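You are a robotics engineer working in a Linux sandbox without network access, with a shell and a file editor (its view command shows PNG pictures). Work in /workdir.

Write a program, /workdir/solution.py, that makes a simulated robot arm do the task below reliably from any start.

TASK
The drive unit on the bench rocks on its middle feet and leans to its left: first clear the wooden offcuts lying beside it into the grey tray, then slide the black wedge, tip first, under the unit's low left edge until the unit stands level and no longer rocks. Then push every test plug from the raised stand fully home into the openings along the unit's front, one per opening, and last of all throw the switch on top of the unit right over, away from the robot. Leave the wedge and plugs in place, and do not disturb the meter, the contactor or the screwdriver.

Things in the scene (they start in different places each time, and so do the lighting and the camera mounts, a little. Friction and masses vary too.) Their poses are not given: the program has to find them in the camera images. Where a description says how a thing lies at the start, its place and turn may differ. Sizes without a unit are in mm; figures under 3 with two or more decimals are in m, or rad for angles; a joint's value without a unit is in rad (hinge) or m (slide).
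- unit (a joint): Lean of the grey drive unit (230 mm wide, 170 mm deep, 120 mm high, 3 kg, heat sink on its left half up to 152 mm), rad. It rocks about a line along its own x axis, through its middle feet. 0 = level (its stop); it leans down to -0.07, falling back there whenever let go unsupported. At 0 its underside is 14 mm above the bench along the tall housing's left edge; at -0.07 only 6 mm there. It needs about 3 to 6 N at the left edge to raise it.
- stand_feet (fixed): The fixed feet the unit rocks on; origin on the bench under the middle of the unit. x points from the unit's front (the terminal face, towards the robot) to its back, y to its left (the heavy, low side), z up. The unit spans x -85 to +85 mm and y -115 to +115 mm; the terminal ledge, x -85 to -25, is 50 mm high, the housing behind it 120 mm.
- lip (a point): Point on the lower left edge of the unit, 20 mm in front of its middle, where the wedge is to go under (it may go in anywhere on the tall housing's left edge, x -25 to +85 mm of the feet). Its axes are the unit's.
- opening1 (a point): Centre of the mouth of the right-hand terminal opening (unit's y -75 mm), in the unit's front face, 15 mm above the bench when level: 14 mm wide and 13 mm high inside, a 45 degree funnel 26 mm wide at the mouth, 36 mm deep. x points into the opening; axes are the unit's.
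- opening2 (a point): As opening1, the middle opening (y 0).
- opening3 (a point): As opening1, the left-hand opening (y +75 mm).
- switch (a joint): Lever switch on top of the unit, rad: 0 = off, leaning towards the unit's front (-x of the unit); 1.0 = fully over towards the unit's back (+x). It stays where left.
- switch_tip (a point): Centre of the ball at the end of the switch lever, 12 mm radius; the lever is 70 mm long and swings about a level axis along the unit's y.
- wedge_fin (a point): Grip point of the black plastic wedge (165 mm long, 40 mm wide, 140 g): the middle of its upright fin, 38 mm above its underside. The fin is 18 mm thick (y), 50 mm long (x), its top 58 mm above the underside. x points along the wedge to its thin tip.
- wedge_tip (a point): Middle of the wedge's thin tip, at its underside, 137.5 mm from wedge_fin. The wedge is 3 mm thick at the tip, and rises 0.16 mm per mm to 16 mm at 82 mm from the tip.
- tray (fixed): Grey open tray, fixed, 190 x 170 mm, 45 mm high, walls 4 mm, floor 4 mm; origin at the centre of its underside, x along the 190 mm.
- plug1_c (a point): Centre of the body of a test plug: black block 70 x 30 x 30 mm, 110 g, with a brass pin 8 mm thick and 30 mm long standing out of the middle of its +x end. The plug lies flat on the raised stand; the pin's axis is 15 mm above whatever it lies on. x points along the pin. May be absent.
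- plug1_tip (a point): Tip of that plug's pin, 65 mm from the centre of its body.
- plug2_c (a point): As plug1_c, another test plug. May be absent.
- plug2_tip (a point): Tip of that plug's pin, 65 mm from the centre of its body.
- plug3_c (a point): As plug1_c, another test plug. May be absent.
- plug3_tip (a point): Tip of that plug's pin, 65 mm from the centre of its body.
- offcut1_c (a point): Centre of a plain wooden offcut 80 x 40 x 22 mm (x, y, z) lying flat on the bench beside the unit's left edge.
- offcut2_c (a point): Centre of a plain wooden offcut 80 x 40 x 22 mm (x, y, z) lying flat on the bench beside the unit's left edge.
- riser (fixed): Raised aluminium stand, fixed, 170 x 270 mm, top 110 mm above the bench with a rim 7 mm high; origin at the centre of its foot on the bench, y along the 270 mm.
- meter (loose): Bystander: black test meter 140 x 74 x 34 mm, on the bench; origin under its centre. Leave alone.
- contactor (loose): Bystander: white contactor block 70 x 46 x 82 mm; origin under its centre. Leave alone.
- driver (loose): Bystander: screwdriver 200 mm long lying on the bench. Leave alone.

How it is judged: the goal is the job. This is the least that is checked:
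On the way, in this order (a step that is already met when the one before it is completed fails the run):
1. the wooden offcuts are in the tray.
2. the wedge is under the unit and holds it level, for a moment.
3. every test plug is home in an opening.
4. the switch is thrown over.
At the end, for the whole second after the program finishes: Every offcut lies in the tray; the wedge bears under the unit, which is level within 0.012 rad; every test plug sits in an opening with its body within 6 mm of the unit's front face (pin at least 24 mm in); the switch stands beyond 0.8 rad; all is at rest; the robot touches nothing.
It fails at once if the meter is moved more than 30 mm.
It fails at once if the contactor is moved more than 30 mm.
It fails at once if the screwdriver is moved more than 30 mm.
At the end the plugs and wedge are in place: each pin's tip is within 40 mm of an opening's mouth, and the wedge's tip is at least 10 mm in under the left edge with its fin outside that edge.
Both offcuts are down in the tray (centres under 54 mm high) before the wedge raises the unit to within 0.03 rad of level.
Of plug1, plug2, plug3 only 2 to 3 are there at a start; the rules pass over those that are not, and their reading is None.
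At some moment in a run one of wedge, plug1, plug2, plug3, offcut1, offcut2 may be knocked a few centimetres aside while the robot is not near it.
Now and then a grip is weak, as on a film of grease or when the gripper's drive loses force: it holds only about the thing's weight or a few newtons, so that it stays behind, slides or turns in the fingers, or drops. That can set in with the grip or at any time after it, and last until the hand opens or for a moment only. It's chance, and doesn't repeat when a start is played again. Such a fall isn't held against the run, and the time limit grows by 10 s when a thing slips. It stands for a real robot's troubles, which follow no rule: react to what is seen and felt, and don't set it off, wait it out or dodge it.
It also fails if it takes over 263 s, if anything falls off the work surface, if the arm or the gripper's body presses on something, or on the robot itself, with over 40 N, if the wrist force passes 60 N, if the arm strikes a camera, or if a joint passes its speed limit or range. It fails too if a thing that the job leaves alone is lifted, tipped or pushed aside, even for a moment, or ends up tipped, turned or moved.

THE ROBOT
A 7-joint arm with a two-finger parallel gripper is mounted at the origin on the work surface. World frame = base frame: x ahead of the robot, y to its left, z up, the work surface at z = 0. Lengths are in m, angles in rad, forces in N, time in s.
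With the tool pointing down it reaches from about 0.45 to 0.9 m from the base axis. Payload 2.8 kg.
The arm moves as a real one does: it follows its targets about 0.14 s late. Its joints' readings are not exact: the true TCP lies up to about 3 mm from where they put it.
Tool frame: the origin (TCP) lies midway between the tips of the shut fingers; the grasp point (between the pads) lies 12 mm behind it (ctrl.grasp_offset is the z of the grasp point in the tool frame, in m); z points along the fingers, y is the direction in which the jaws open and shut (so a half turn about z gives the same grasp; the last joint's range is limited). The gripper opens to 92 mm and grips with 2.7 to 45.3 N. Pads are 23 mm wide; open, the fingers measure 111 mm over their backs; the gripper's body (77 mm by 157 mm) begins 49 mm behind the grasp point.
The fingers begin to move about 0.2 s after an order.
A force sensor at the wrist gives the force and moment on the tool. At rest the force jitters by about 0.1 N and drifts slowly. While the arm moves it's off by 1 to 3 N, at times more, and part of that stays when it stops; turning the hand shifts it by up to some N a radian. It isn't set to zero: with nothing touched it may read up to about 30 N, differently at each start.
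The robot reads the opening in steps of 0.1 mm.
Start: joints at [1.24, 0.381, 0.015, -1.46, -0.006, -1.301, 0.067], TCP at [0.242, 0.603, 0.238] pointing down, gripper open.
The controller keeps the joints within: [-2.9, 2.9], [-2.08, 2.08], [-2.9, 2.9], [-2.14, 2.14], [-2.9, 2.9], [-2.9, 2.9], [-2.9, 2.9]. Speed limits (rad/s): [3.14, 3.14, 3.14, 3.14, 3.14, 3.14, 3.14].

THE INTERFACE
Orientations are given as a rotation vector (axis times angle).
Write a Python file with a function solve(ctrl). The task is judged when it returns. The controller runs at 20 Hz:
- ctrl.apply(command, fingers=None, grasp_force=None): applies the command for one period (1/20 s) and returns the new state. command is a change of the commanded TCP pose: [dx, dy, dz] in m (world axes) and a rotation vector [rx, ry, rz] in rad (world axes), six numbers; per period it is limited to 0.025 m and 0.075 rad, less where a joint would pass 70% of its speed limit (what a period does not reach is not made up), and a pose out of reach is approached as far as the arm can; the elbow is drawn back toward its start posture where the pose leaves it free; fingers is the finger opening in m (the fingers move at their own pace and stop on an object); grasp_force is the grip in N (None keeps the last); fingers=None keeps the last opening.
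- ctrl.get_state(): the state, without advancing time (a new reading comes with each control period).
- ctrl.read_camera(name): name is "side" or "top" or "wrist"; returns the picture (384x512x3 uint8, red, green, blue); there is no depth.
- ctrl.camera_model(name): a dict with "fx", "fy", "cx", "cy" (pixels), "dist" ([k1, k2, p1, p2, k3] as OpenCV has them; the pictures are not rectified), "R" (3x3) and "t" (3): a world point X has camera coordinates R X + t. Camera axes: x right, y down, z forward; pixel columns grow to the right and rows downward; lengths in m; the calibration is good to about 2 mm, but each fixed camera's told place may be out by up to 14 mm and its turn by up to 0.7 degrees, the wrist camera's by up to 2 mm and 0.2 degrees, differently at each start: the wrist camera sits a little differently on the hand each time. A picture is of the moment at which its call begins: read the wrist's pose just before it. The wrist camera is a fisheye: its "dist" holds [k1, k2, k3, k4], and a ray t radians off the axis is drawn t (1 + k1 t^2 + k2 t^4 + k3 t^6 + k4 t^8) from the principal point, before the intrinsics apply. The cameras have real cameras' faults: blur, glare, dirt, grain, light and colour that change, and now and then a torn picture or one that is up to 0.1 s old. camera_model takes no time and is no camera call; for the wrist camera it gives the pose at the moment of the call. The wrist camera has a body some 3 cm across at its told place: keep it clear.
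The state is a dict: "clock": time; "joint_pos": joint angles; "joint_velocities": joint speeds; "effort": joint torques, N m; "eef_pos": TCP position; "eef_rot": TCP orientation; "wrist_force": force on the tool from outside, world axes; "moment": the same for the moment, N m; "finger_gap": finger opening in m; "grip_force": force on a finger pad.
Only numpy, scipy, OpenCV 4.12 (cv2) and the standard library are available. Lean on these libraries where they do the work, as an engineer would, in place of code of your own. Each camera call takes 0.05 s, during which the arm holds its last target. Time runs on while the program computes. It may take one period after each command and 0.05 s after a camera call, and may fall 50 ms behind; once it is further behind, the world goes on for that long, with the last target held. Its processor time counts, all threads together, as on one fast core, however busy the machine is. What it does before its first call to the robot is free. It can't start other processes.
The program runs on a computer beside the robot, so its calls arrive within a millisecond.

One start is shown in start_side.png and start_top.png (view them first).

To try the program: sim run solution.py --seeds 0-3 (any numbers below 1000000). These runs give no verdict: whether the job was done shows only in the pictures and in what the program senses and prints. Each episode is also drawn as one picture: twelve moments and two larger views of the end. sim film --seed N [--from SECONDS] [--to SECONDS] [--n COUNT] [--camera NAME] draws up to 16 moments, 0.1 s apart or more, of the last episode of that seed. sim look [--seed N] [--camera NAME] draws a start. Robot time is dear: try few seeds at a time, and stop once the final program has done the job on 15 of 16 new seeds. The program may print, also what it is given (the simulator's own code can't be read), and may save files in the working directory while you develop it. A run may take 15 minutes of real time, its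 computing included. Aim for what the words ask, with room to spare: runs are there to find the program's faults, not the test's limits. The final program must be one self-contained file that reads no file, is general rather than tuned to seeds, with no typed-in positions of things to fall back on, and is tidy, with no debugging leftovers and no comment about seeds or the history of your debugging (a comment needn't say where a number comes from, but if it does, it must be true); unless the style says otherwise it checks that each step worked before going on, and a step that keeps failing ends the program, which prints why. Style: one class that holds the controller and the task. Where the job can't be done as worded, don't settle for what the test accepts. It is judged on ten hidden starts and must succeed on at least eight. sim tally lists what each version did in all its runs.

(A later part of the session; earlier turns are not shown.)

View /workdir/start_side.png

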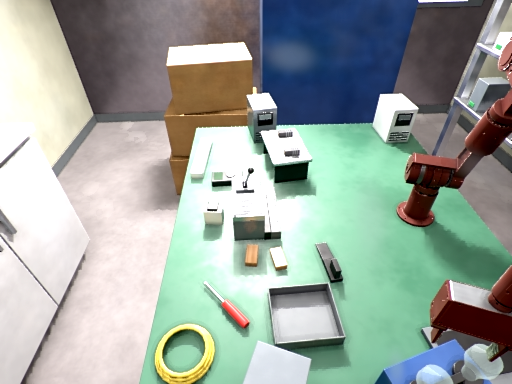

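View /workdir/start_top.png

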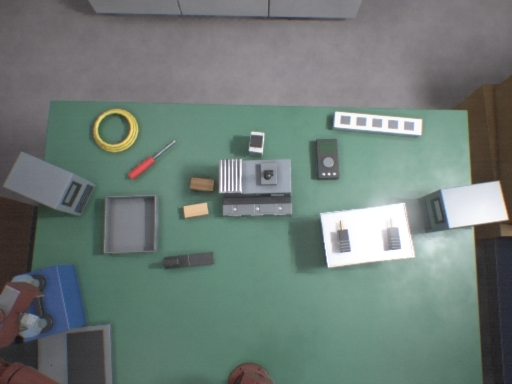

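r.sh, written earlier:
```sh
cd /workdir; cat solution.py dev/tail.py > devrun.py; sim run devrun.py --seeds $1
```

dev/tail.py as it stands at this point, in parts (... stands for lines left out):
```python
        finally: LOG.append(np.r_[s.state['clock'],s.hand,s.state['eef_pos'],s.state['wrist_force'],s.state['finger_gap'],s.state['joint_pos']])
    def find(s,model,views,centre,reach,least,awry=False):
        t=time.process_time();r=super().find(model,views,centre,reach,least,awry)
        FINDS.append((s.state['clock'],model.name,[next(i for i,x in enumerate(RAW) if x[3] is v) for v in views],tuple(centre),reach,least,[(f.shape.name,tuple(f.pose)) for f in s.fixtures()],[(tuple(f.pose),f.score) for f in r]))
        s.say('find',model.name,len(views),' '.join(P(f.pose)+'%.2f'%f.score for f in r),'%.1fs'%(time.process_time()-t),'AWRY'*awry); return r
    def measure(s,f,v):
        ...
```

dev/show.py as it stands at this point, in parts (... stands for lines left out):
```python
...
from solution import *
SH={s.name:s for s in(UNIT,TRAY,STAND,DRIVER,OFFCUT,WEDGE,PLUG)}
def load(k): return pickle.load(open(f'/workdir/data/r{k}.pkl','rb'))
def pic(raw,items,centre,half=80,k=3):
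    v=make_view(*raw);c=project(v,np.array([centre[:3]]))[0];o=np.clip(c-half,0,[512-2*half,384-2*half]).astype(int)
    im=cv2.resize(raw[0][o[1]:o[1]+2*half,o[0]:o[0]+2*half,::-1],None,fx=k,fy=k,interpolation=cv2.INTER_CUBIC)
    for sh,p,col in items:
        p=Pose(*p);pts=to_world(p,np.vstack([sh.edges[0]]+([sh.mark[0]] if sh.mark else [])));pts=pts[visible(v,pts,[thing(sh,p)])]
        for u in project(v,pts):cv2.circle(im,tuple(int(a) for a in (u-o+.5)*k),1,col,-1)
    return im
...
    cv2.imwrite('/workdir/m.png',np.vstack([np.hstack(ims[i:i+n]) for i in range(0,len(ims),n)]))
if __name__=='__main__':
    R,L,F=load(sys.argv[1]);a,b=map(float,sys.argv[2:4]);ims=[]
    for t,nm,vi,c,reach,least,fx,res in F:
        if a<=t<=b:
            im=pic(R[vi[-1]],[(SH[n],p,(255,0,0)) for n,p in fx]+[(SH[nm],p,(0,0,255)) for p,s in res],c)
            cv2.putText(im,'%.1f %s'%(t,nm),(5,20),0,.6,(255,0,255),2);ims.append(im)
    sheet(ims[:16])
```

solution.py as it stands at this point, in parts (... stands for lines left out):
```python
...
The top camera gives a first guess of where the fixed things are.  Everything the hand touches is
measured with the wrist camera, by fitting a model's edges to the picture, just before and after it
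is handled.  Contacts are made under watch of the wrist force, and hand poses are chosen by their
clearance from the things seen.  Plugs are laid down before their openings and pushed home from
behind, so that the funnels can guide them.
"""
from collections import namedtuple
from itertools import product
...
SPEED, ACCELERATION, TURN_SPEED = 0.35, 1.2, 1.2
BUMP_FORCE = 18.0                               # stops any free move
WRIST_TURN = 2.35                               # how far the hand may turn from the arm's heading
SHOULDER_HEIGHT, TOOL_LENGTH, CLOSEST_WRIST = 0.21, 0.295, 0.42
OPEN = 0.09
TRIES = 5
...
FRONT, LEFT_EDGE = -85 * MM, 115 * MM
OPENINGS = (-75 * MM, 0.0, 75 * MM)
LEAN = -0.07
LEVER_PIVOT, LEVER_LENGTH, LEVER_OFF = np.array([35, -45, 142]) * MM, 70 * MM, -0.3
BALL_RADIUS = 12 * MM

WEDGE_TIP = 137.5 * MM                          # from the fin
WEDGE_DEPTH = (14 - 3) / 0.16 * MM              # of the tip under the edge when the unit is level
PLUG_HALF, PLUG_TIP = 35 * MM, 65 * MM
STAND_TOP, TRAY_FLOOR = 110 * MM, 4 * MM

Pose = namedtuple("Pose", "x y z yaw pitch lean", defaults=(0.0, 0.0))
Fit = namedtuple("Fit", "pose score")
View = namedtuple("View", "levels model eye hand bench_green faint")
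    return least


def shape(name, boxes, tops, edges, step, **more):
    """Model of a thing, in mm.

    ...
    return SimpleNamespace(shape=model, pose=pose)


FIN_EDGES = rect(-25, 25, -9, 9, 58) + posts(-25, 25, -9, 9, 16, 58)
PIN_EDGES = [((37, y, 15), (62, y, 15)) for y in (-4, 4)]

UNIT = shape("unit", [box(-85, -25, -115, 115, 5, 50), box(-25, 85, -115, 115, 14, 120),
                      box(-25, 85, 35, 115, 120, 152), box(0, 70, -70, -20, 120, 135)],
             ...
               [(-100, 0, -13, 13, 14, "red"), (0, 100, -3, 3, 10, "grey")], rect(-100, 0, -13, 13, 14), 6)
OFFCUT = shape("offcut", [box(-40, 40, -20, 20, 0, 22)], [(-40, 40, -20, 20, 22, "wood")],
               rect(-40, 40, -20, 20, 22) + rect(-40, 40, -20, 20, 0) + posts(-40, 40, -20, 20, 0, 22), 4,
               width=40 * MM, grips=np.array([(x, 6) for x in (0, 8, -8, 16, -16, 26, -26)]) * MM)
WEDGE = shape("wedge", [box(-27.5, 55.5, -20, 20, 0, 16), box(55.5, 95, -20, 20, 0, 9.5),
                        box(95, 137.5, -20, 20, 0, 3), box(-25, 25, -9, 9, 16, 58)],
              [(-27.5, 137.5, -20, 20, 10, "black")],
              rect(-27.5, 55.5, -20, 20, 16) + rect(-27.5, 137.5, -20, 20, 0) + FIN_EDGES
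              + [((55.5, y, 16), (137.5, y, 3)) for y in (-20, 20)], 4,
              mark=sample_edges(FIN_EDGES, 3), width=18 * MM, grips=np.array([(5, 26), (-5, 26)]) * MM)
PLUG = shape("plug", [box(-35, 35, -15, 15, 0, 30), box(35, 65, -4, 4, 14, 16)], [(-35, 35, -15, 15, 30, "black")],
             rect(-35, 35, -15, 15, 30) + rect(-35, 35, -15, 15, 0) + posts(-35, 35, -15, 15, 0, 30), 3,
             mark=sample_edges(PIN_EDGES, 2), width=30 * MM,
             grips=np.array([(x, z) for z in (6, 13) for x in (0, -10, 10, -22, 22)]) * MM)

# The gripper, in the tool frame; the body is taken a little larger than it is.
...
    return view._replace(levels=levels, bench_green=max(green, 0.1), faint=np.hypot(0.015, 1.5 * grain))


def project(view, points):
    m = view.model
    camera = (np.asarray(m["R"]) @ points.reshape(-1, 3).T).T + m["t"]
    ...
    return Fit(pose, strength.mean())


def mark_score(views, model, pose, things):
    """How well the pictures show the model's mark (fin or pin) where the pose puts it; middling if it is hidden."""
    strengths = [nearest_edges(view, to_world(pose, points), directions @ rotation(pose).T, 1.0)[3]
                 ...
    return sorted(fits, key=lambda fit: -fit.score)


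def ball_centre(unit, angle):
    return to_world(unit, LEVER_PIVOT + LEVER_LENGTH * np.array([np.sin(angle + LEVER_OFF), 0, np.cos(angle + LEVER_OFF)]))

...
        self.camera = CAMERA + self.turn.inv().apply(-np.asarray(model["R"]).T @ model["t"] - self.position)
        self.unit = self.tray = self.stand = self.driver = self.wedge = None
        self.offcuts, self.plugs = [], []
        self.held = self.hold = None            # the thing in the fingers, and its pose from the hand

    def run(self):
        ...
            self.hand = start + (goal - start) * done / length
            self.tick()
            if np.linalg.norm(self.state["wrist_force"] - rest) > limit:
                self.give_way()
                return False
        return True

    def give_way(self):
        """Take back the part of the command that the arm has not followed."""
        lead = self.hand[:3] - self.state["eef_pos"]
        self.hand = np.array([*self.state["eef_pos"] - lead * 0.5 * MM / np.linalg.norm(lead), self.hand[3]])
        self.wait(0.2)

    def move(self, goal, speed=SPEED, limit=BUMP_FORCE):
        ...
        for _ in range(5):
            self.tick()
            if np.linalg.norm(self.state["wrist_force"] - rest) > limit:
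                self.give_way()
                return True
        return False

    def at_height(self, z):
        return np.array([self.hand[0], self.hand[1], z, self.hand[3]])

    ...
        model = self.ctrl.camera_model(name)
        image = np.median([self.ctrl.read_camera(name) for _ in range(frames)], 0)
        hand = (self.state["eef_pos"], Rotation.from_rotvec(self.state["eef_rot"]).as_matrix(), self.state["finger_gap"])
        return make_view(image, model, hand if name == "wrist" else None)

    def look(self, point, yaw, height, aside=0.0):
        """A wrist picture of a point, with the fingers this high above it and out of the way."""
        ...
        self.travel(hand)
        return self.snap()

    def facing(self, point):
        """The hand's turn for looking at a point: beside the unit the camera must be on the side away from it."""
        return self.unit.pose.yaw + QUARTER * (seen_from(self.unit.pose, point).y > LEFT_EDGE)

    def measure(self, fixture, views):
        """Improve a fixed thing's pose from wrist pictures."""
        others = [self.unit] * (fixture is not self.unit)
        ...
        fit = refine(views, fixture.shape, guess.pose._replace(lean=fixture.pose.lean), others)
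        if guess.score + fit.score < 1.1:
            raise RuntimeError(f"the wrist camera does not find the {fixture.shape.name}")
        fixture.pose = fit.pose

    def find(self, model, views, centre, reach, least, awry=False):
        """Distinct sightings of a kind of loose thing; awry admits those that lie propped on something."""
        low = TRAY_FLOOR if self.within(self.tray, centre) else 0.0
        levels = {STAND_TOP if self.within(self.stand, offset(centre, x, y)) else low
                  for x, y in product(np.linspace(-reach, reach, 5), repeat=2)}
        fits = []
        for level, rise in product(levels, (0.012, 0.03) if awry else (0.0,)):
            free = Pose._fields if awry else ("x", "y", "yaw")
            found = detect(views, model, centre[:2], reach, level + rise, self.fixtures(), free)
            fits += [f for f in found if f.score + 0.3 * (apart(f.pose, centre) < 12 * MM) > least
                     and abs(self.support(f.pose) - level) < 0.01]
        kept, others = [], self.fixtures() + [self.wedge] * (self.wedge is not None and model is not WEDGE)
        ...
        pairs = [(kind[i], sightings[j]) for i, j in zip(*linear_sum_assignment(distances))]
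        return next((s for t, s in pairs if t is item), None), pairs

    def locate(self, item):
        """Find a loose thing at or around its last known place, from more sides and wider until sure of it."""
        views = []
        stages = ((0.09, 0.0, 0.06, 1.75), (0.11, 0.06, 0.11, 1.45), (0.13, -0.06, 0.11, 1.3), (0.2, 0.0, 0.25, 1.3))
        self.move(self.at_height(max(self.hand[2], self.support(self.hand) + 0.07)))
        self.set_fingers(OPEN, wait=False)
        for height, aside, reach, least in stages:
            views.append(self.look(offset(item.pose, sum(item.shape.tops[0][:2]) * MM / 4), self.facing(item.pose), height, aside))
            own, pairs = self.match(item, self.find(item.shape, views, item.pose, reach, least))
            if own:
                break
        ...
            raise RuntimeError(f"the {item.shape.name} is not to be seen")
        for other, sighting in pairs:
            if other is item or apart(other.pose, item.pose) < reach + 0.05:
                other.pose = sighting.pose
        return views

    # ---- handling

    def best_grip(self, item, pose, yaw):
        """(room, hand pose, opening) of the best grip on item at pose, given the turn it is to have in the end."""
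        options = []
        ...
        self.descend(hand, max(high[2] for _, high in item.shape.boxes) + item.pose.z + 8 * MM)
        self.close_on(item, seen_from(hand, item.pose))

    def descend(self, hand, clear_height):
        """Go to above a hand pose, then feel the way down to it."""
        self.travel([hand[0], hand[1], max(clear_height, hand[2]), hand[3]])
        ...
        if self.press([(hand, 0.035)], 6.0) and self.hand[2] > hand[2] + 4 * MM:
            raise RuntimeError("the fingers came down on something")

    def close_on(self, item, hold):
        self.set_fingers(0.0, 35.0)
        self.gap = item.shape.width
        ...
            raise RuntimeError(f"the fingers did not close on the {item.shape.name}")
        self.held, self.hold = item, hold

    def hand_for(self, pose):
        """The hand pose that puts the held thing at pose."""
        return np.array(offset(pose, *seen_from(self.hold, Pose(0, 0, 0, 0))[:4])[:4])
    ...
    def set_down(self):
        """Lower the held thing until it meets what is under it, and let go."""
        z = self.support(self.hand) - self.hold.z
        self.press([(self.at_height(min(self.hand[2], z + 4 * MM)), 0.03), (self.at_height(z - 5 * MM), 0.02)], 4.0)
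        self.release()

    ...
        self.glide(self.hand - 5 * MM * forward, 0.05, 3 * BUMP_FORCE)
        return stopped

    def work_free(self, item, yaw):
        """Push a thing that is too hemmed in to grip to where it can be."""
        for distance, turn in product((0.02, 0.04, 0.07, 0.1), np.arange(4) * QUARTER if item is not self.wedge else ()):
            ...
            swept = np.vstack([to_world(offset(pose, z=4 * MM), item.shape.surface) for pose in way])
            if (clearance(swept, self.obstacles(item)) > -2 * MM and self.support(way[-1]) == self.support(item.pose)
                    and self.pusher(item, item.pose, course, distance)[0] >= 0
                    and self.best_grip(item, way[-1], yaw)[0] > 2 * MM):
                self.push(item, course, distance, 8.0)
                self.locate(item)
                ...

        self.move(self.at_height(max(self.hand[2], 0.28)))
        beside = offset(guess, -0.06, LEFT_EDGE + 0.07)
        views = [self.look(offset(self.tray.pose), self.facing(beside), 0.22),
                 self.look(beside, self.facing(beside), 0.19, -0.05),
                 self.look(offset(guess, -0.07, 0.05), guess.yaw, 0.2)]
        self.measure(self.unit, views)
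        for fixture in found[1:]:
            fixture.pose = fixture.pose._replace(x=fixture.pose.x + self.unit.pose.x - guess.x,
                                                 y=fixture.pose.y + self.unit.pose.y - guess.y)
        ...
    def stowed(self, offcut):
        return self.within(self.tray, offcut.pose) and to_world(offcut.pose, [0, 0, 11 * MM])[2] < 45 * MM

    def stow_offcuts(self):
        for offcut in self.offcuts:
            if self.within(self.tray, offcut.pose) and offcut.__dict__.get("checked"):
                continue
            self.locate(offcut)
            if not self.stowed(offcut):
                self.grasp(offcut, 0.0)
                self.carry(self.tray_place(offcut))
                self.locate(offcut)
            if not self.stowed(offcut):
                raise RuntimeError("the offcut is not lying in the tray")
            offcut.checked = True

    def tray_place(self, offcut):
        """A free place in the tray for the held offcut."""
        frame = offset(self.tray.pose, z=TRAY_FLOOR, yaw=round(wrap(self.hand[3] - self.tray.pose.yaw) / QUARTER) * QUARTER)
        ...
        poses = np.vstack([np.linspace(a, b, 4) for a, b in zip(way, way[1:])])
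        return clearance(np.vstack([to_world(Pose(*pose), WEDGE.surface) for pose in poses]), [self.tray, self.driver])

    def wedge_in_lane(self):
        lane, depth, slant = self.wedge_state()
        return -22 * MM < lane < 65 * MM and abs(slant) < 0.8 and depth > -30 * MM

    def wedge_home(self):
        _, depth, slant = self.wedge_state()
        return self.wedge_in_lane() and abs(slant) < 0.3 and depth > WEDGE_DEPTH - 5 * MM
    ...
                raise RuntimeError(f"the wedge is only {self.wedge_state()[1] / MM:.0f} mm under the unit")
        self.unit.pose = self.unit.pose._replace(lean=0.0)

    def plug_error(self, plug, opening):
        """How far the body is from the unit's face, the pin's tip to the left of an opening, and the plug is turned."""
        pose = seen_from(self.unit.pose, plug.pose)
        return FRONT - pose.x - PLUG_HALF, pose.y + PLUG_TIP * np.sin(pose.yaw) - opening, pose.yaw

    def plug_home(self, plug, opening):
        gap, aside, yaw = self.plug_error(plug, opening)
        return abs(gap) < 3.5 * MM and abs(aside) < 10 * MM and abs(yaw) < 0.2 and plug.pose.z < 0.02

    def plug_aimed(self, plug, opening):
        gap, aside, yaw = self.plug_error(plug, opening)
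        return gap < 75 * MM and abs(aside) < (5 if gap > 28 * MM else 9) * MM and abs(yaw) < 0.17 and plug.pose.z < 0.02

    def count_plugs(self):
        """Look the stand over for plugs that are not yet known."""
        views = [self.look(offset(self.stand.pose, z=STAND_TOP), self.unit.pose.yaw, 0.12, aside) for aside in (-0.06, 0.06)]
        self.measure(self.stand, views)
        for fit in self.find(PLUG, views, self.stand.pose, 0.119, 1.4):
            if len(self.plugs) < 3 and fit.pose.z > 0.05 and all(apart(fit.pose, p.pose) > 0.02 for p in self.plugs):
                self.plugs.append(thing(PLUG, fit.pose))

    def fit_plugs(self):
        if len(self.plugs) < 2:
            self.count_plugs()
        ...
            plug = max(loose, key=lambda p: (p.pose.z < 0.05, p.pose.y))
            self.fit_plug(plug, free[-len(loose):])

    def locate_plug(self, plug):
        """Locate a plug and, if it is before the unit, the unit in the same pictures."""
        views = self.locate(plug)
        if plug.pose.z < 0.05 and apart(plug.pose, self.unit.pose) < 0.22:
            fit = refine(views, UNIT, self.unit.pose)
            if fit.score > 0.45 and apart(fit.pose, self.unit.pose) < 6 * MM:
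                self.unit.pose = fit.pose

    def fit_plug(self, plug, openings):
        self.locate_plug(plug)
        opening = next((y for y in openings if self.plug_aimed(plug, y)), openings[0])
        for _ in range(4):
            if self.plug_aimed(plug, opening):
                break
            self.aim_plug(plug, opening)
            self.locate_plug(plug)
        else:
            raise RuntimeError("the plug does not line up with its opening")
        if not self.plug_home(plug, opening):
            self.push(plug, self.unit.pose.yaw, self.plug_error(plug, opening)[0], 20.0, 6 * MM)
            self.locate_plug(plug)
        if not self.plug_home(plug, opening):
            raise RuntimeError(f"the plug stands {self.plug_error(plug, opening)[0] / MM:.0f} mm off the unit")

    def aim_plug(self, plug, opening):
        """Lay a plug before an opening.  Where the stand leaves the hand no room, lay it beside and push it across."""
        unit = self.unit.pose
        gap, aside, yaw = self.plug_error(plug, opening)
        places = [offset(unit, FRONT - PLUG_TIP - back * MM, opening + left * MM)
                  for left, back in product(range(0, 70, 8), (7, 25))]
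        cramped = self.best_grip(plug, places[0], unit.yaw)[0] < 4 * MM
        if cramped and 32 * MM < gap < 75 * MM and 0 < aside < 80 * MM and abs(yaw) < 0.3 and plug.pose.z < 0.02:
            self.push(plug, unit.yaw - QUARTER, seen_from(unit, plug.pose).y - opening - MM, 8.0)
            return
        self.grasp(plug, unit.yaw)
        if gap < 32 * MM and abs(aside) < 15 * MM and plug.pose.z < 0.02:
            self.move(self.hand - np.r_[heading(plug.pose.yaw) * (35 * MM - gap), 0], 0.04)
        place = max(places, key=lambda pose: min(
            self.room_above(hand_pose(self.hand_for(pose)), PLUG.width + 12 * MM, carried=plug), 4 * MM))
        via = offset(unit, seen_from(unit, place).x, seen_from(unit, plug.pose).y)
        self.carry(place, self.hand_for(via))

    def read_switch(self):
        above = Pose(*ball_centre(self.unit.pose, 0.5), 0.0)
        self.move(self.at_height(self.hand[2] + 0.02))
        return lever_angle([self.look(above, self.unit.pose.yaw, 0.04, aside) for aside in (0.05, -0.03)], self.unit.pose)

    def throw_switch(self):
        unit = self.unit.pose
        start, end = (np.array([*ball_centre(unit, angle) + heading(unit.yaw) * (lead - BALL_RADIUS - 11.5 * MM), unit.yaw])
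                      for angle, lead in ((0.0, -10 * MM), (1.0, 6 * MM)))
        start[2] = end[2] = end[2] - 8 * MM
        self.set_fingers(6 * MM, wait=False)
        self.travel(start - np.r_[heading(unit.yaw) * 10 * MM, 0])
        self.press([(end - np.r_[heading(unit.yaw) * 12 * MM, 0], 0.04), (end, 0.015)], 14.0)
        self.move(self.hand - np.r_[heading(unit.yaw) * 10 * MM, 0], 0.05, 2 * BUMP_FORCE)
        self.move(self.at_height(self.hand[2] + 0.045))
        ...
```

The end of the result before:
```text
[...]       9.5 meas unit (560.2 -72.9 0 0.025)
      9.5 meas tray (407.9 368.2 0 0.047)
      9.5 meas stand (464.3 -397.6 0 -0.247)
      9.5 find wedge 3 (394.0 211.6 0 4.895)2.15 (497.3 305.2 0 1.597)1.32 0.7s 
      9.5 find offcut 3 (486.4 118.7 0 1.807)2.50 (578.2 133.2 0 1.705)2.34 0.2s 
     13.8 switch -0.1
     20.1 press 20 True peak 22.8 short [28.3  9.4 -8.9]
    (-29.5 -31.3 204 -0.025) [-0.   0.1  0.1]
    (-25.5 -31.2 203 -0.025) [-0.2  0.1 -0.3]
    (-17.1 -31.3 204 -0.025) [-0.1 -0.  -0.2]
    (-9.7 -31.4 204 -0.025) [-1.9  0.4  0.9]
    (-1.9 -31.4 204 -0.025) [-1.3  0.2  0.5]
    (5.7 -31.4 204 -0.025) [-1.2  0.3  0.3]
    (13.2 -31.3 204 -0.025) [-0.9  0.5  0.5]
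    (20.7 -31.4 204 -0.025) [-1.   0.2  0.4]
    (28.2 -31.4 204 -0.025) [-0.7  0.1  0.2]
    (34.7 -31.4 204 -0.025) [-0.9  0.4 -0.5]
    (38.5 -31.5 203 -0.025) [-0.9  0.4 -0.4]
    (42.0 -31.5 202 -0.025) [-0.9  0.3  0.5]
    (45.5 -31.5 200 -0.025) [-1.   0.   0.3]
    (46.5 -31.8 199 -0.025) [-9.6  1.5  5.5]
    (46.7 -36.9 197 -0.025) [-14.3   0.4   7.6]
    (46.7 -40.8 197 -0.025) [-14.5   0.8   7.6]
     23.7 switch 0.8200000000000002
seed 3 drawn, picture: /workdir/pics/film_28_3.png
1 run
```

```bash
cd /workdir; python3 - <<'E'
s=open('solution.py').read()
def rep(a,b):
    global s
    assert s.count(a)==1,(a,s.count(a)); s=s.replace(a,b)
def between(a,b,new):
    global s
    i=s.index(a);j=s.index(b,i);s=s[:i]+new+s[j:]
rep('''clearance from the things seen.  Plugs are laid down before their openings and pushed home from
behind, so that the funnels can guide them.
''','''clearance from the things seen.  The wedge and the plugs are first laid down in line with where they
go, then looked at and gripped afresh, so that a slip on the way does not spoil the insertion.
''')
rep("70 * MM, -0.3","70 * MM, -0.5")
rep("0.21, 0.295, 0.42","0.21, 0.295, 0.388")
rep("PLUG_HALF, PLUG_TIP = 35 * MM, 65 * MM\n","""PLUG_HALF, PLUG_TIP = 35 * MM, 65 * MM
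PLUG_RIBS = np.array([-28, -19, -10, -1]) * MM  # pale bands, 4 mm wide, round the body
PLUG_LIFT = 2.8 * MM                            # a pin that is slid in flat catches on a step in the middle opening
""")
between('def shape(','FIN_EDGES =','''def shape(name, boxes, tops, edges, step, **handling):
    """Model of a thing, in mm.

    boxes: its bulk.  tops: level rectangles (x0, x1, y0, y1, z, material) that the search looks for.
    edges: what the fit lays onto a picture.  For a loose thing also:
    width: the jaws' gap on it.  grips: the TCP's places (x, z) on it, best first.
    flips: the hand's turns on it that suit the job.  view: the hand's turn from the unit's when looking at it.
    """
    radius = np.linalg.norm(np.abs(boxes).max((0, 1))[:2])
    return SimpleNamespace(name=name, boxes=boxes, tops=tops, radius=radius, edges=sample_edges(edges, step),
                           surface=sample_surface(boxes), **handling)


def thing(model, pose):
    return SimpleNamespace(shape=model, pose=pose, done=False)


''')
rep("PIN_EDGES = [((37, y, 15), (62, y, 15)) for y in (-4, 4)]\n","FIN = sample_edges(FIN_EDGES, 3)\nPIN = sample_edges([((37, y, 15), (62, y, 15)) for y in (-4, 4)], 2)\n")
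rep("width=40 * MM, grips=np.array([(x, 6) for x in (0, 8, -8, 16, -16, 26, -26)]) * MM)","width=40 * MM, grips=[(x, 6) for x in (0, 8, -8, 16, -16, 26, -26)], flips=(0, np.pi), view=QUARTER)")
rep("mark=sample_edges(FIN_EDGES, 3), width=18 * MM, grips=np.array([(5, 26), (-5, 26)]) * MM)","width=18 * MM, grips=[(5, 26), (-5, 26)], flips=(np.pi,), view=QUARTER)")
rep('''mark=sample_edges(PIN_EDGES, 2), width=30 * MM,
             grips=np.array([(x, z) for z in (6, 13) for x in (0, -10, 10, -22, 22)]) * MM)''','''width=30 * MM, grips=[(x, z) for z in (6, 13) for x in (0, -10, 10, -22, 22)], flips=(0,), view=0.0)
TAIL_GRIP = [(-20, 6)]                          # keeps the wrist camera off the housing while a plug goes in''')
rep('''def project(view, points):''','''def raised(view, rise):
    """A wrist view with its camera taken to be this much higher."""
    eye, (position, *rest) = view.eye + [0, 0, rise], view.hand
    return view._replace(eye=eye, model={**view.model, "t": -np.asarray(view.model["R"]) @ eye},
                         hand=(position + [0, 0, rise], *rest))


def project(view, points):''')
between('def mark_score','def ball_centre','''def mark_score(views, model, mark, pose, things):
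    """How well the pictures show a part's edges where the pose puts them; middling if they are hidden."""
    strengths = [nearest_edges(view, to_world(pose, points), directions @ rotation(pose).T, 1.0)[3]
                 for view, points, directions in seen_edges(views, model, mark, pose, things)]
    return np.concatenate(strengths).mean() if strengths else 0.5


def align_ribs(views, pose):
    """Slide a plug along its axis to where its ribs match best; the score is their correlation."""
    xs = np.arange(-100, 101) * 0.5 * MM
    strip = to_world(pose, np.stack(np.broadcast_arrays(xs, np.linspace(-8, 8, 5)[:, None] * MM, 30 * MM), -1))
    profiles = [sample(view, project(view, strip)).mean((0, 2)) for view in views
                if visible(view, strip[2, 30:-30]).mean() > 0.9]
    if not profiles:
        return Fit(pose, 0.0)
    pattern = np.clip(2.5 - np.abs(xs[33:-33, None] - PLUG_RIBS).min(1) / MM, 0, 1).astype(np.float32)
    scores = np.mean([cv2.matchTemplate(p[None], pattern[None], cv2.TM_CCOEFF_NORMED)[0] for p in profiles], 0)
    x, y, z = to_world(pose, [(scores.argmax() - 33) * 0.5 * MM, 0, 0])
    return Fit(pose._replace(x=x, y=y, z=z), float(scores.max()))


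def detect(views, model, centre, reach, z, things, free):
    """Loose things of one kind near centre, each scored by search and fit together."""
    cell = 2 * MM if reach < 0.13 else 3 * MM
    fits = []
    for guess in search(views, model, centre, reach, z, np.arange(30) * np.pi / 30, cell, things, 7):
        turned = offset(guess.pose, x=sum(model.tops[0][:2]) * MM, yaw=np.pi)
        ends = [refine(views, model, pose, things, free) for pose in (guess.pose, turned)[:1 if model is OFFCUT else 2]]
        if model is WEDGE:
            ends.sort(key=lambda end: -mark_score(views, model, FIN, end.pose, things))
        elif model is PLUG:
            ribs = [align_ribs(views, end.pose) for end in ends]
            ends = [Fit(rib.pose if rib.score > 0.5 else end.pose, end.score + rib.score - 0.5) for end, rib in zip(ends, ribs)]
            ends.sort(key=lambda end: -end.score - 0.3 * mark_score(views, model, PIN, end.pose, things))
        fits.append(Fit(ends[0].pose, ends[0].score + guess.score))
    return fits


''')
rep("        self.held = self.hold = None ","        self.sag = 0.0                          # how much lower the wrist camera is told to be than it is\n        self.held = self.hold = None ")
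rep('''        self.hand = np.array([*self.state["eef_pos"] - lead * 0.5 * MM / np.linalg.norm(lead), self.hand[3]])
''','''        self.hand = np.array([*self.state["eef_pos"] - lead * 0.5 * MM / max(np.linalg.norm(lead), MM), self.hand[3]])
''')
rep('''                self.give_way()
                return True
        return False
''','''                self.give_way()
                return True
        if np.linalg.norm(self.state["wrist_force"] - rest) > 4.0:
            self.give_way()
        return False
''')
rep('''        return make_view(image, model, hand if name == "wrist" else None)
''','''        return raised(make_view(image, model, hand), self.sag) if name == "wrist" else make_view(image, model, None)
''')
between('    def facing','    def measure','')
rep('''        fixture.pose = fit.pose

''','''        fixture.pose = fit.pose

    def register(self, views):
        """Refit the unit, level or leaning, and with it the camera's height.  Returns the corrected views."""
        fits = [refine(views, UNIT, self.unit.pose._replace(lean=lean), free=("x", "y", "z", "yaw")) for lean in (0.0, LEAN)]
        pose, score = max(fits, key=lambda fit: fit.score)
        if score < 0.5 or apart(pose, self.unit.pose) > 8 * MM or abs(self.sag - pose.z) > 8 * MM:
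            return views
        self.unit.pose, self.sag = pose._replace(z=0.0), self.sag - pose.z
        return [raised(view, -pose.z) for view in views]

''')
rep('''        for height, aside, reach, least in stages:
            views.append(self.look(offset(item.pose, sum(item.shape.tops[0][:2]) * MM / 4), self.facing(item.pose), height, aside))
''','''        middle = offset(item.pose, 0.04, z=0.03) if item is self.wedge else item.pose
        for height, aside, reach, least in stages:
            views.append(self.look(middle, self.unit.pose.yaw + item.shape.view, height, aside))
            if item.shape is PLUG and not self.within(self.stand, middle) and apart(middle, self.unit.pose) < 0.22:
                views = self.register(views)
''')
rep('''                other.pose = sighting.pose
        return views
''','''                other.pose = sighting.pose
''')
between('    def best_grip','    def descend','''    def best_grip(self, item, pose, grips=None):
        """(room, hand pose, opening) of the best grip on item, were it at pose."""
        options = []
        for (rank, (x, z)), flip, slack in product(enumerate(grips or item.shape.grips), (0, np.pi), (22 * MM, 10 * MM)):
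            hand = np.array([*to_world(pose, [x * MM, 0, (z + 10) * MM]) - [0, 0, 10 * MM], pose.yaw + flip])
            if abs(wrist_turn(hand)) <= WRIST_TURN and (flip in item.shape.flips or not grips):
                cost = rank + 3 * (slack < 20 * MM) + 20 * (flip not in item.shape.flips) + abs(wrap(hand[3] - self.hand[3]))
                options.append((cost, hand_pose(hand), item.shape.width + slack))
        best = (-np.inf, None, None)
        for _, hand, gap in sorted(options, key=lambda option: option[0]):
            room = self.room_above(hand, gap, ignored=item)
            if room > best[0] + 0.5 * MM:
                best = (room, hand, gap)
            if room > 4 * MM:
                break
        return best

    def grasp(self, item, grips=None):
        room, hand, gap = self.best_grip(item, item.pose, grips)
        if room < 0 and not grips:
            self.work_free(item)
            room, hand, gap = self.best_grip(item, item.pose)
        if room < -4 * MM:
            raise RuntimeError(f"there is no room to grip the {item.shape.name}")
        self.set_fingers(gap, wait=False)
        self.descend(hand, to_world(item.pose, item.shape.surface)[:, 2].max() + 8 * MM)
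        self.set_fingers(0.0, 35.0)
        self.gap = item.shape.width
        if abs(self.state["finger_gap"] - self.gap) > 5 * MM:
            self.set_fingers(min(self.state["finger_gap"] + 12 * MM, OPEN))
            raise RuntimeError(f"the fingers did not close on the {item.shape.name}")
        self.held, self.hold = item, seen_from(hand, item.pose)

''')
between('    def close_on','    def hand_for','')
rep("z + 4 * MM)), 0.03), (self.at_height(z - 5 * MM), 0.02)]","z + 3 * MM)), 0.028), (self.at_height(z - 5 * MM), 0.014)]")
rep("def work_free(self, item, yaw)","def work_free(self, item)")
rep("self.best_grip(item, way[-1], yaw)","self.best_grip(item, way[-1])")
between('''        views = [self.look(offset(self.tray.pose)''','        for fixture in found[1:]','''        views = [self.look(self.tray.pose, guess.yaw + QUARTER, 0.22),
                 self.look(beside, guess.yaw + QUARTER, 0.19, -0.05),
                 self.look(offset(guess, -0.07, 0.05), guess.yaw, 0.2)]
        self.measure(self.unit, views)
        views = self.register(views)
''')
between('    def stow_offcuts','    def tray_place','''    def stow_offcuts(self):
        for offcut in self.offcuts:
            if offcut.done:
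                continue
            self.locate(offcut)
            if not self.stowed(offcut):
                self.grasp(offcut)
                self.carry(self.tray_place(offcut))
                self.locate(offcut)
            if not self.stowed(offcut):
                raise RuntimeError("the offcut is not lying in the tray")
            offcut.done = True

''')
between('    def wedge_in_lane','    def plug_error','''    def wedge_aimed(self, room):
        """Whether the wedge can be slid in from where it lies, keeping this much room if it has yet to enter."""
        lane, depth, slant = self.wedge_state()
        return (-22 * MM < lane < 65 * MM and abs(slant) < 0.8 and depth > -50 * MM
                and (depth > 10 * MM or self.wedge_room(lane, depth, slant) > room))

    def wedge_home(self):
        _, depth, slant = self.wedge_state()
        return self.wedge_aimed(0.0) and abs(slant) < 0.3 and depth > WEDGE_DEPTH - 5 * MM

    def set_wedge(self):
        wedge = self.wedge
        self.locate(wedge)
        if not (wedge.done and self.wedge_home()):
            self.aim_wedge()
            lane, depth, slant = self.wedge_state()
            self.grasp(wedge, WEDGE.grips)
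            way = self.wedge_way(lane, depth, slant)[1:] + [self.wedge_pose(lane, WEDGE_DEPTH + 18 * MM)]
            wedge.done = self.press(zip(map(self.hand_for, way), (0.05, 0.035, 0.018)), 18.0)
            self.release()
            self.locate(wedge)
            if not (wedge.done and self.wedge_home()):
                raise RuntimeError(f"the wedge is {self.wedge_state()[1] / MM:.0f} mm in and not home and tight")
        self.unit.pose = self.unit.pose._replace(lean=0.0)

    def aim_wedge(self):
        """Lay the wedge before the left edge, on a slant if the screwdriver or the tray is in the straight way."""
        starts = [(lane * MM, -16 * MM - 20 * MM * abs(np.tan(slant)), slant)
                  for slant in (0, 0.2, -0.2, 0.4, -0.4, 0.6, -0.6) for lane in (10, -2, 25, -14, 40, 55)]
        start = max(starts, key=lambda s: min(self.wedge_room(*s), 20 * MM))
        room = min(self.wedge_room(*start) - 6 * MM, 8 * MM)
        for _ in range(2):
            if not self.wedge_aimed(room):
                self.grasp(self.wedge)
                self.carry(self.wedge_pose(*start))
                self.locate(self.wedge)
        if not self.wedge_aimed(room):
            raise RuntimeError("the wedge does not line up with the unit's edge")

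''')
between('    def plug_home','    def count_plugs','''    def plug_home(self, plug, opening):
        gap, aside, yaw = self.plug_error(plug, opening)
        return abs(gap) < 3 * MM and abs(aside) < 10 * MM and abs(yaw) < 0.2 and plug.pose.z < 0.02

    def plug_aimed(self, plug, opening):
        gap, aside, yaw = self.plug_error(plug, opening)
        slack = 5 * MM if gap > 26 * MM and self.cramped(plug, opening) else 12 * MM
        return -5 * MM < gap < 75 * MM and abs(aside) < slack and abs(yaw) < 0.2 and plug.pose.z < 0.02

    def plug_pose(self, opening, gap, left=0.0, z=0.0):
        return offset(self.unit.pose, FRONT - PLUG_HALF - gap, opening + left, z)

    def cramped(self, plug, opening):
        """Whether the stand leaves too little room to guide a gripped plug into this opening."""
        return any(self.best_grip(plug, self.plug_pose(opening, gap), TAIL_GRIP)[0] < 3 * MM for gap in (0.0, 38 * MM))

''')
rep("self.find(PLUG, views, self.stand.pose, 0.119, 1.4)","self.find(PLUG, views, self.stand.pose, 0.125, 1.4)")
between('    def locate_plug','    def read_switch','''    def fit_plug(self, plug, openings):
        self.locate(plug)
        opening = next((y for y in openings if self.plug_aimed(plug, y)), openings[0])
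        for _ in range(4):
            if not self.plug_aimed(plug, opening):
                self.aim_plug(plug, opening)
                self.locate(plug)
        if not self.plug_aimed(plug, opening):
            raise RuntimeError("the plug does not line up with its opening")
        if self.unit.pose.lean:
            self.set_wedge()
            self.locate(plug)
        if not self.plug_home(plug, opening):
            self.insert_plug(plug, opening)
            self.locate(plug)
        if not self.plug_home(plug, opening):
            raise RuntimeError(f"the plug stands {self.plug_error(plug, opening)[0] / MM:.0f} mm off the unit")

    def aim_plug(self, plug, opening):
        """Lay a plug before an opening.  Where the hand has no room for that, lay it beside and push it across."""
        unit = self.unit.pose
        gap, aside, yaw = self.plug_error(plug, opening)
        lying = plug.pose.z < 0.02 and abs(yaw) < 0.3
        if lying and 32 * MM < gap < 75 * MM and 0 < aside < 80 * MM and self.cramped(plug, opening):
            self.push(plug, unit.yaw - QUARTER, seen_from(unit, plug.pose).y - opening - MM, 8.0)
            return
        self.grasp(plug)
        if lying and gap < 32 * MM:
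            self.move(self.hand - np.r_[heading(plug.pose.yaw) * (36 * MM - gap), 0], 0.04)
        places = [self.plug_pose(opening, back * MM, left * MM) for left, back in product(range(0, 70, 6), (38, 55))]
        place = max(places, key=lambda pose: min(
            self.room_above(hand_pose(self.hand_for(pose)), PLUG.width + 12 * MM, carried=plug), 4 * MM))
        self.carry(place, self.hand_for(offset(place, y=seen_from(place, plug.pose).y)))

    def insert_plug(self, plug, opening):
        gap = self.plug_error(plug, opening)[0]
        if self.cramped(plug, opening):
            self.push(plug, self.unit.pose.yaw, gap, 14.0, 8 * MM)
            return
        self.grasp(plug, TAIL_GRIP)
        way = [self.plug_pose(opening, g, z=PLUG_LIFT) for g in (max(gap, 8 * MM), 4 * MM, -10 * MM)]
        self.press(zip(map(self.hand_for, way), (0.025, 0.03, 0.015)), 14.0)
        self.release()
        plug.pose = self.plug_pose(opening, max(self.plug_error(plug, opening)[0], 0.0))

''')
rep("end[2] - 8 * MM","end[2] - 5 * MM")
rep("(1.0, 6 * MM)))","(1.0, 10 * MM)))")
rep("heading(unit.yaw) * 12 * MM, 0], 0.04), (end, 0.015)], 14.0)","heading(unit.yaw) * 16 * MM, 0], 0.04), (end, 0.015)], 10.0)")
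rep("            self.locate_plug(plug)\n        self.fit_plugs()","            self.locate(plug)\n        self.fit_plugs()")
rep("self.move(self.at_height(self.hand[2] + 0.02))\n        return lever","return lever")
open('solution.py','w').write(s)
s=open('dev/tail.py').read()
between('    def locate_plug','    def read_switch','''    def locate(s,p):
        super().locate(p)
        if p.shape is PLUG and p.pose.z<.05: s.say(' plug err',np.round(min((s.plug_error(p,y) for y in OPENINGS),key=lambda e:abs(e[1])),4),'unit',P(s.unit.pose),s.unit.pose.lean,'sag %.1f'%(s.sag*1e3))
        if p.shape is WEDGE: s.say(' wedge',np.round(s.wedge_state(),4))
    def push(s,item,*a):
        s.say('PUSH',item.shape.name,np.round(a,3)); return super().push(item,*a)
''')
between('    def wedge_home','    def locate','')
rep("x[3] is v)","x[3].levels is v.levels)")
rep("for f in r]))","for f in r],s.sag))")
open('dev/tail.py','w').write(s)
s=open('dev/show.py').read()
rep("def pic(raw,items,centre,half=80,k=3):\n    v=make_view(*raw);","def pic(raw,items,centre,half=80,k=3,sag=0):\n    v=raised(make_view(*raw),sag);")
rep("+([sh.mark[0]] if sh.mark else [])","+([PIN[0]] if sh is PLUG else [])")
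rep("fx,res in F","fx,res,sag in F");rep("for p,s in res],c)","for p,s in res],c,sag=sag)")
open('dev/show.py','w').write(s)
E
sh r.sh 1-2
```

```text
seed 1: ran (138.54 s, 11.19 s of it while the program computed)
  peaks (forces smoothed over 0.04 s; joint_speed as a share of its limit): {'wrist_N': 17.76, 'joint_speed': 0.36}
  printed:
      9.3 meas unit (658.0 13.5 0 0.114)
      9.3 meas tray (502.4 366.4 0 0.146)
      9.3 meas stand (530.8 -357.0 0 0.007)
      9.3 find wedge 3 (461.3 184.6 0 4.704)2.03 0.8s 
      9.3 find offcut 3 (568.9 196.5 0 1.819)2.43 (662.6 225.4 0 1.703)2.39 0.3s 
     13.2 find offcut 1 (568.0 196.4 0 1.830)2.60 0.1s 
     19.9 press 4.0 True peak 9.1 short [-0.7  0.3 -5.4]
     21.6 find offcut 1 (463.5 349.3 4 1.733)2.49 0.1s 
     23.2 find offcut 1 (662.4 225.3 0 1.697)2.65 0.1s 
     29.6 press 4.0 True peak 7.6 short [-0.8  0.3 -5.5]
     31.3 find offcut 1 (539.2 360.1 4 1.727)2.50 0.1s 
     33.2 find wedge 1  0.3s 
     34.5 find wedge 2 (460.7 185.0 0 4.709)2.16 0.7s 
     34.5  wedge [-0.1858  0.0582 -0.1187]
     42.8 press 4.0 True peak 7.7 short [-0.9  0.4 -5.3]
     44.8 find wedge 1  0.3s 
     46.1 find wedge 2 (650.5 282.0 0 4.830)2.18 0.6s 
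     46.1  wedge [ 0.0236 -0.0157  0.0021]
     53.8 press 18.0 True peak 18.2 short [  2.2 -17.7  -0.1]
     56.0 find wedge 1  0.3s 
     57.2 find wedge 2 (656.2 201.1 0 4.830)1.62 0.6s 
     57.2  wedge [0.0199 0.0653 0.0027]
     62.0 meas stand (478.5 -347.8 0 -0.098)
     62.0 find plug 2 (463.3 -342.6 110 -0.002)1.98 (446.3 -427.0 110 6.117)1.94 (443.4 -227.0 110 6.145)1.81 0.8s 
     64.2 find plug 1 (444.6 -227.9 110 6.186)2.37 0.4s 
     71.1 press 4.0 True peak 12.9 short [-0.8  0.4 -5.6]
     72.8 find plug 1 (509.3 -78.1 0 0.110)2.29 0.2s 
     72.8  plug err [ 0.039  -0.0035 -0.0008] unit (658.7 17.5 0 0.111) 0.0 sag 3.4
     78.4 press 14.0 True peak 16.4 short [11.3  3.2  2.7]
     80.0 find plug 1 (546.7 -70.6 0 0.113)2.24 0.2s 
     80.0  plug err [ 0.0006 -0.0002  0.0004] unit (658.1 17.8 0 0.113) 0.0 sag 2.0
     82.4 find plug 1 (463.1 -343.0 110 -0.009)2.54 0.2s 
     89.9 press 4.0 True peak 12.0 short [-0.9  0.4 -4.7]
     91.7 find plug 1 (501.7 1.6 0 0.110)2.34 0.2s 
     91.7  plug err [ 0.0382  0.0032 -0.0049] unit (659.2 16.2 0 0.115) 0.0 sag 3.1
     97.1 press 14.0 True peak 14.9 short [11.3  2.2  1.2]
     98.7 find plug 1 (537.9 3.0 0 0.099)2.13 0.2s 
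     98.7  plug err [ 0.0018 -0.0002 -0.0135] unit (659.0 16.0 0 0.112) 0.0 sag 2.7
    101.7 find plug 1 (446.5 -427.0 110 6.106)2.41 0.4s 
    110.4 press 4.0 True peak 13.1 short [-0.6  0.4 -4.3]
    112.1 find plug 1 (494.4 74.1 0 0.116)2.30 0.2s 
    112.1  plug err [ 0.037   0.0017 -0.0014] unit (659.3 16.1 0 0.117) 0.0 sag 2.2
    117.7 press 14.0 True peak 18.5 short [ 5.7  1.  -0. ]
    119.3 find plug 1 (531.2 78.1 0 0.111)2.12 0.2s 
    119.3  plug err [-0.      0.0013 -0.0053] unit (659.2 15.8 0 0.116) 0.0 sag 1.5
    124.3 press 10.0 True peak 12.9 short [9.6 1.7 0.1]
    127.0 switch 1.0000000000000002
    129.7 find wedge 1  0.3s 
    131.0 find wedge 2 (656.5 201.6 0 4.828)1.62 0.6s 
    131.0  wedge [ 0.0187  0.0676 -0.0006]
    134.2 find plug 1 (538.0 3.2 0 0.110)2.21 0.2s 
    134.2  plug err [ 0.0017  0.0006 -0.002 ] unit (659.1 16.2 0 0.112) 0.0 sag 3.0
    135.4 find plug 1 (530.9 78.1 0 0.116)2.08 0.2s 
    135.4  plug err [0.0001 0.0017 0.    ] unit (659.1 15.8 0 0.116) 0.0 sag 1.8
    136.9 find plug 1 (546.7 -70.4 0 0.108)2.16 0.2s 
    136.9  plug err [-0.     -0.0008 -0.0062] unit (657.3 18.1 0 0.114) 0.0 sag 1.4
    Job done after 137 s.
    key 6157
seed 2: ran (110.6 s, 14.15 s of it while the program computed)
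  peaks (forces smoothed over 0.04 s; joint_speed as a share of its limit): {'wrist_N': 17.03, 'joint_speed': 0.37}
  printed:
      9.8 meas unit (634.7 -42.6 0 -0.102)
      9.8 meas tray (481.6 389.5 0 0.087)
      9.8 meas stand (499.8 -328.6 0 0.062)
      9.8 find wedge 3 (433.9 226.5 0 4.963)1.98 0.7s 
      9.8 find offcut 3 (683.8 154.3 0 1.530)2.34 (583.6 175.0 0 1.654)2.34 0.3s 
     13.9 find offcut 1 (583.8 175.4 0 1.657)2.64 0.1s 
     20.6 press 4.0 True peak 9.1 short [-0.6  0.3 -5.3]
     22.3 find offcut 1 (444.3 375.0 4 1.665)2.55 0.1s 
     24.8 find offcut 1 (683.7 154.7 0 1.530)2.64 0.1s 
     31.5 press 4.0 True peak 7.5 short [-0.7  0.3 -5.3]
     33.3 find offcut 1 (519.8 381.7 4 1.659)2.53 0.1s 
     35.1 find wedge 1  0.3s 
     36.5 find wedge 2 (434.4 227.4 0 4.967)2.10 0.7s 
     36.5  wedge [-0.1767 -0.0059  0.354 ]
     44.9 press 4.0 True peak 10.0 short [-0.6  0.4 -5.3]
     46.9 find wedge 1  0.3s 
     48.3 find wedge 2 (671.5 223.2 0 4.611)2.25 0.6s 
     48.3  wedge [ 0.0098 -0.0164 -0.0013]
     56.2 press 18.0 False peak 16.8 short [ -2.6 -21.2  -0.1]
     58.4 find wedge 1  0.3s 
     59.6 find wedge 2 (663.1 140.2 0 4.620)1.63 0.6s 
     59.6  wedge [0.0104 0.067  0.0068]
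    60 s, set_wedge: the wedge is 67 mm in and not home and tight
     61.3 find wedge 1  0.3s 
     62.5 find wedge 2 (663.3 140.9 0 4.615)1.63 0.7s 
     62.5  wedge [0.0102 0.0663 0.0018]
     68.5 press 18.0 False peak 16.8 short [ -2.4 -20.   -0.1]
     70.7 find wedge 1  0.3s 
     71.9 find wedge 2 (662.7 139.0 0 4.618)1.64 0.6s 
     71.9  wedge [0.0099 0.0683 0.0048]
    72 s, set_wedge: the wedge is 68 mm in and not home and tight
     73.5 find wedge 1  0.3s 
     74.8 find wedge 2 (663.0 139.9 0 4.617)1.59 0.6s 
     74.8  wedge [0.0102 0.0673 0.0043]
     80.6 press 18.0 False peak 16.6 short [ -2.3 -19.3  -0.1]
     82.8 find wedge 1  0.3s 
     84.1 find wedge 2 (663.2 140.8 0 4.613)1.59 0.6s 
     84.1  wedge [0.0099 0.0664 0.0007]
    84 s, set_wedge: the wedge is 66 mm in and not home and tight
     85.8 find wedge 1  0.3s 
     87.0 find wedge 2 (663.0 140.1 0 4.614)1.62 0.6s 
     87.0  wedge [0.0099 0.0671 0.001 ]
     92.8 press 18.0 False peak 16.4 short [ -2.5 -19.4  -0.1]
     95.0 find wedge 1  0.3s 
     96.3 find wedge 2 (663.0 140.5 0 4.614)1.58 0.6s 
     96.3  wedge [0.0099 0.0667 0.0013]
    96 s, set_wedge: the wedge is 67 mm in and not home and tight
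     98.0 find wedge 1  0.3s 
     99.2 find wedge 2 (662.9 139.8 0 4.615)1.61 0.6s 
     99.2  wedge [0.0099 0.0674 0.0018]
    105.1 press 18.0 False peak 16.4 short [ -2.5 -19.2  -0.1]
    107.3 find wedge 1  0.3s 
    108.5 find wedge 2 (663.0 140.5 0 4.613)1.60 0.7s 
    108.5  wedge [ 0.0097  0.0667 -0.0002]
    109 s, set_wedge: the wedge is 67 mm in and not home and tight
    Stopped: set_wedge failed 5 times.
    key 98366
seed 1 drawn, picture: /workdir/pics/film_30_1.png
seed 2 drawn, picture: /workdir/pics/film_30_2.png
2 run
```

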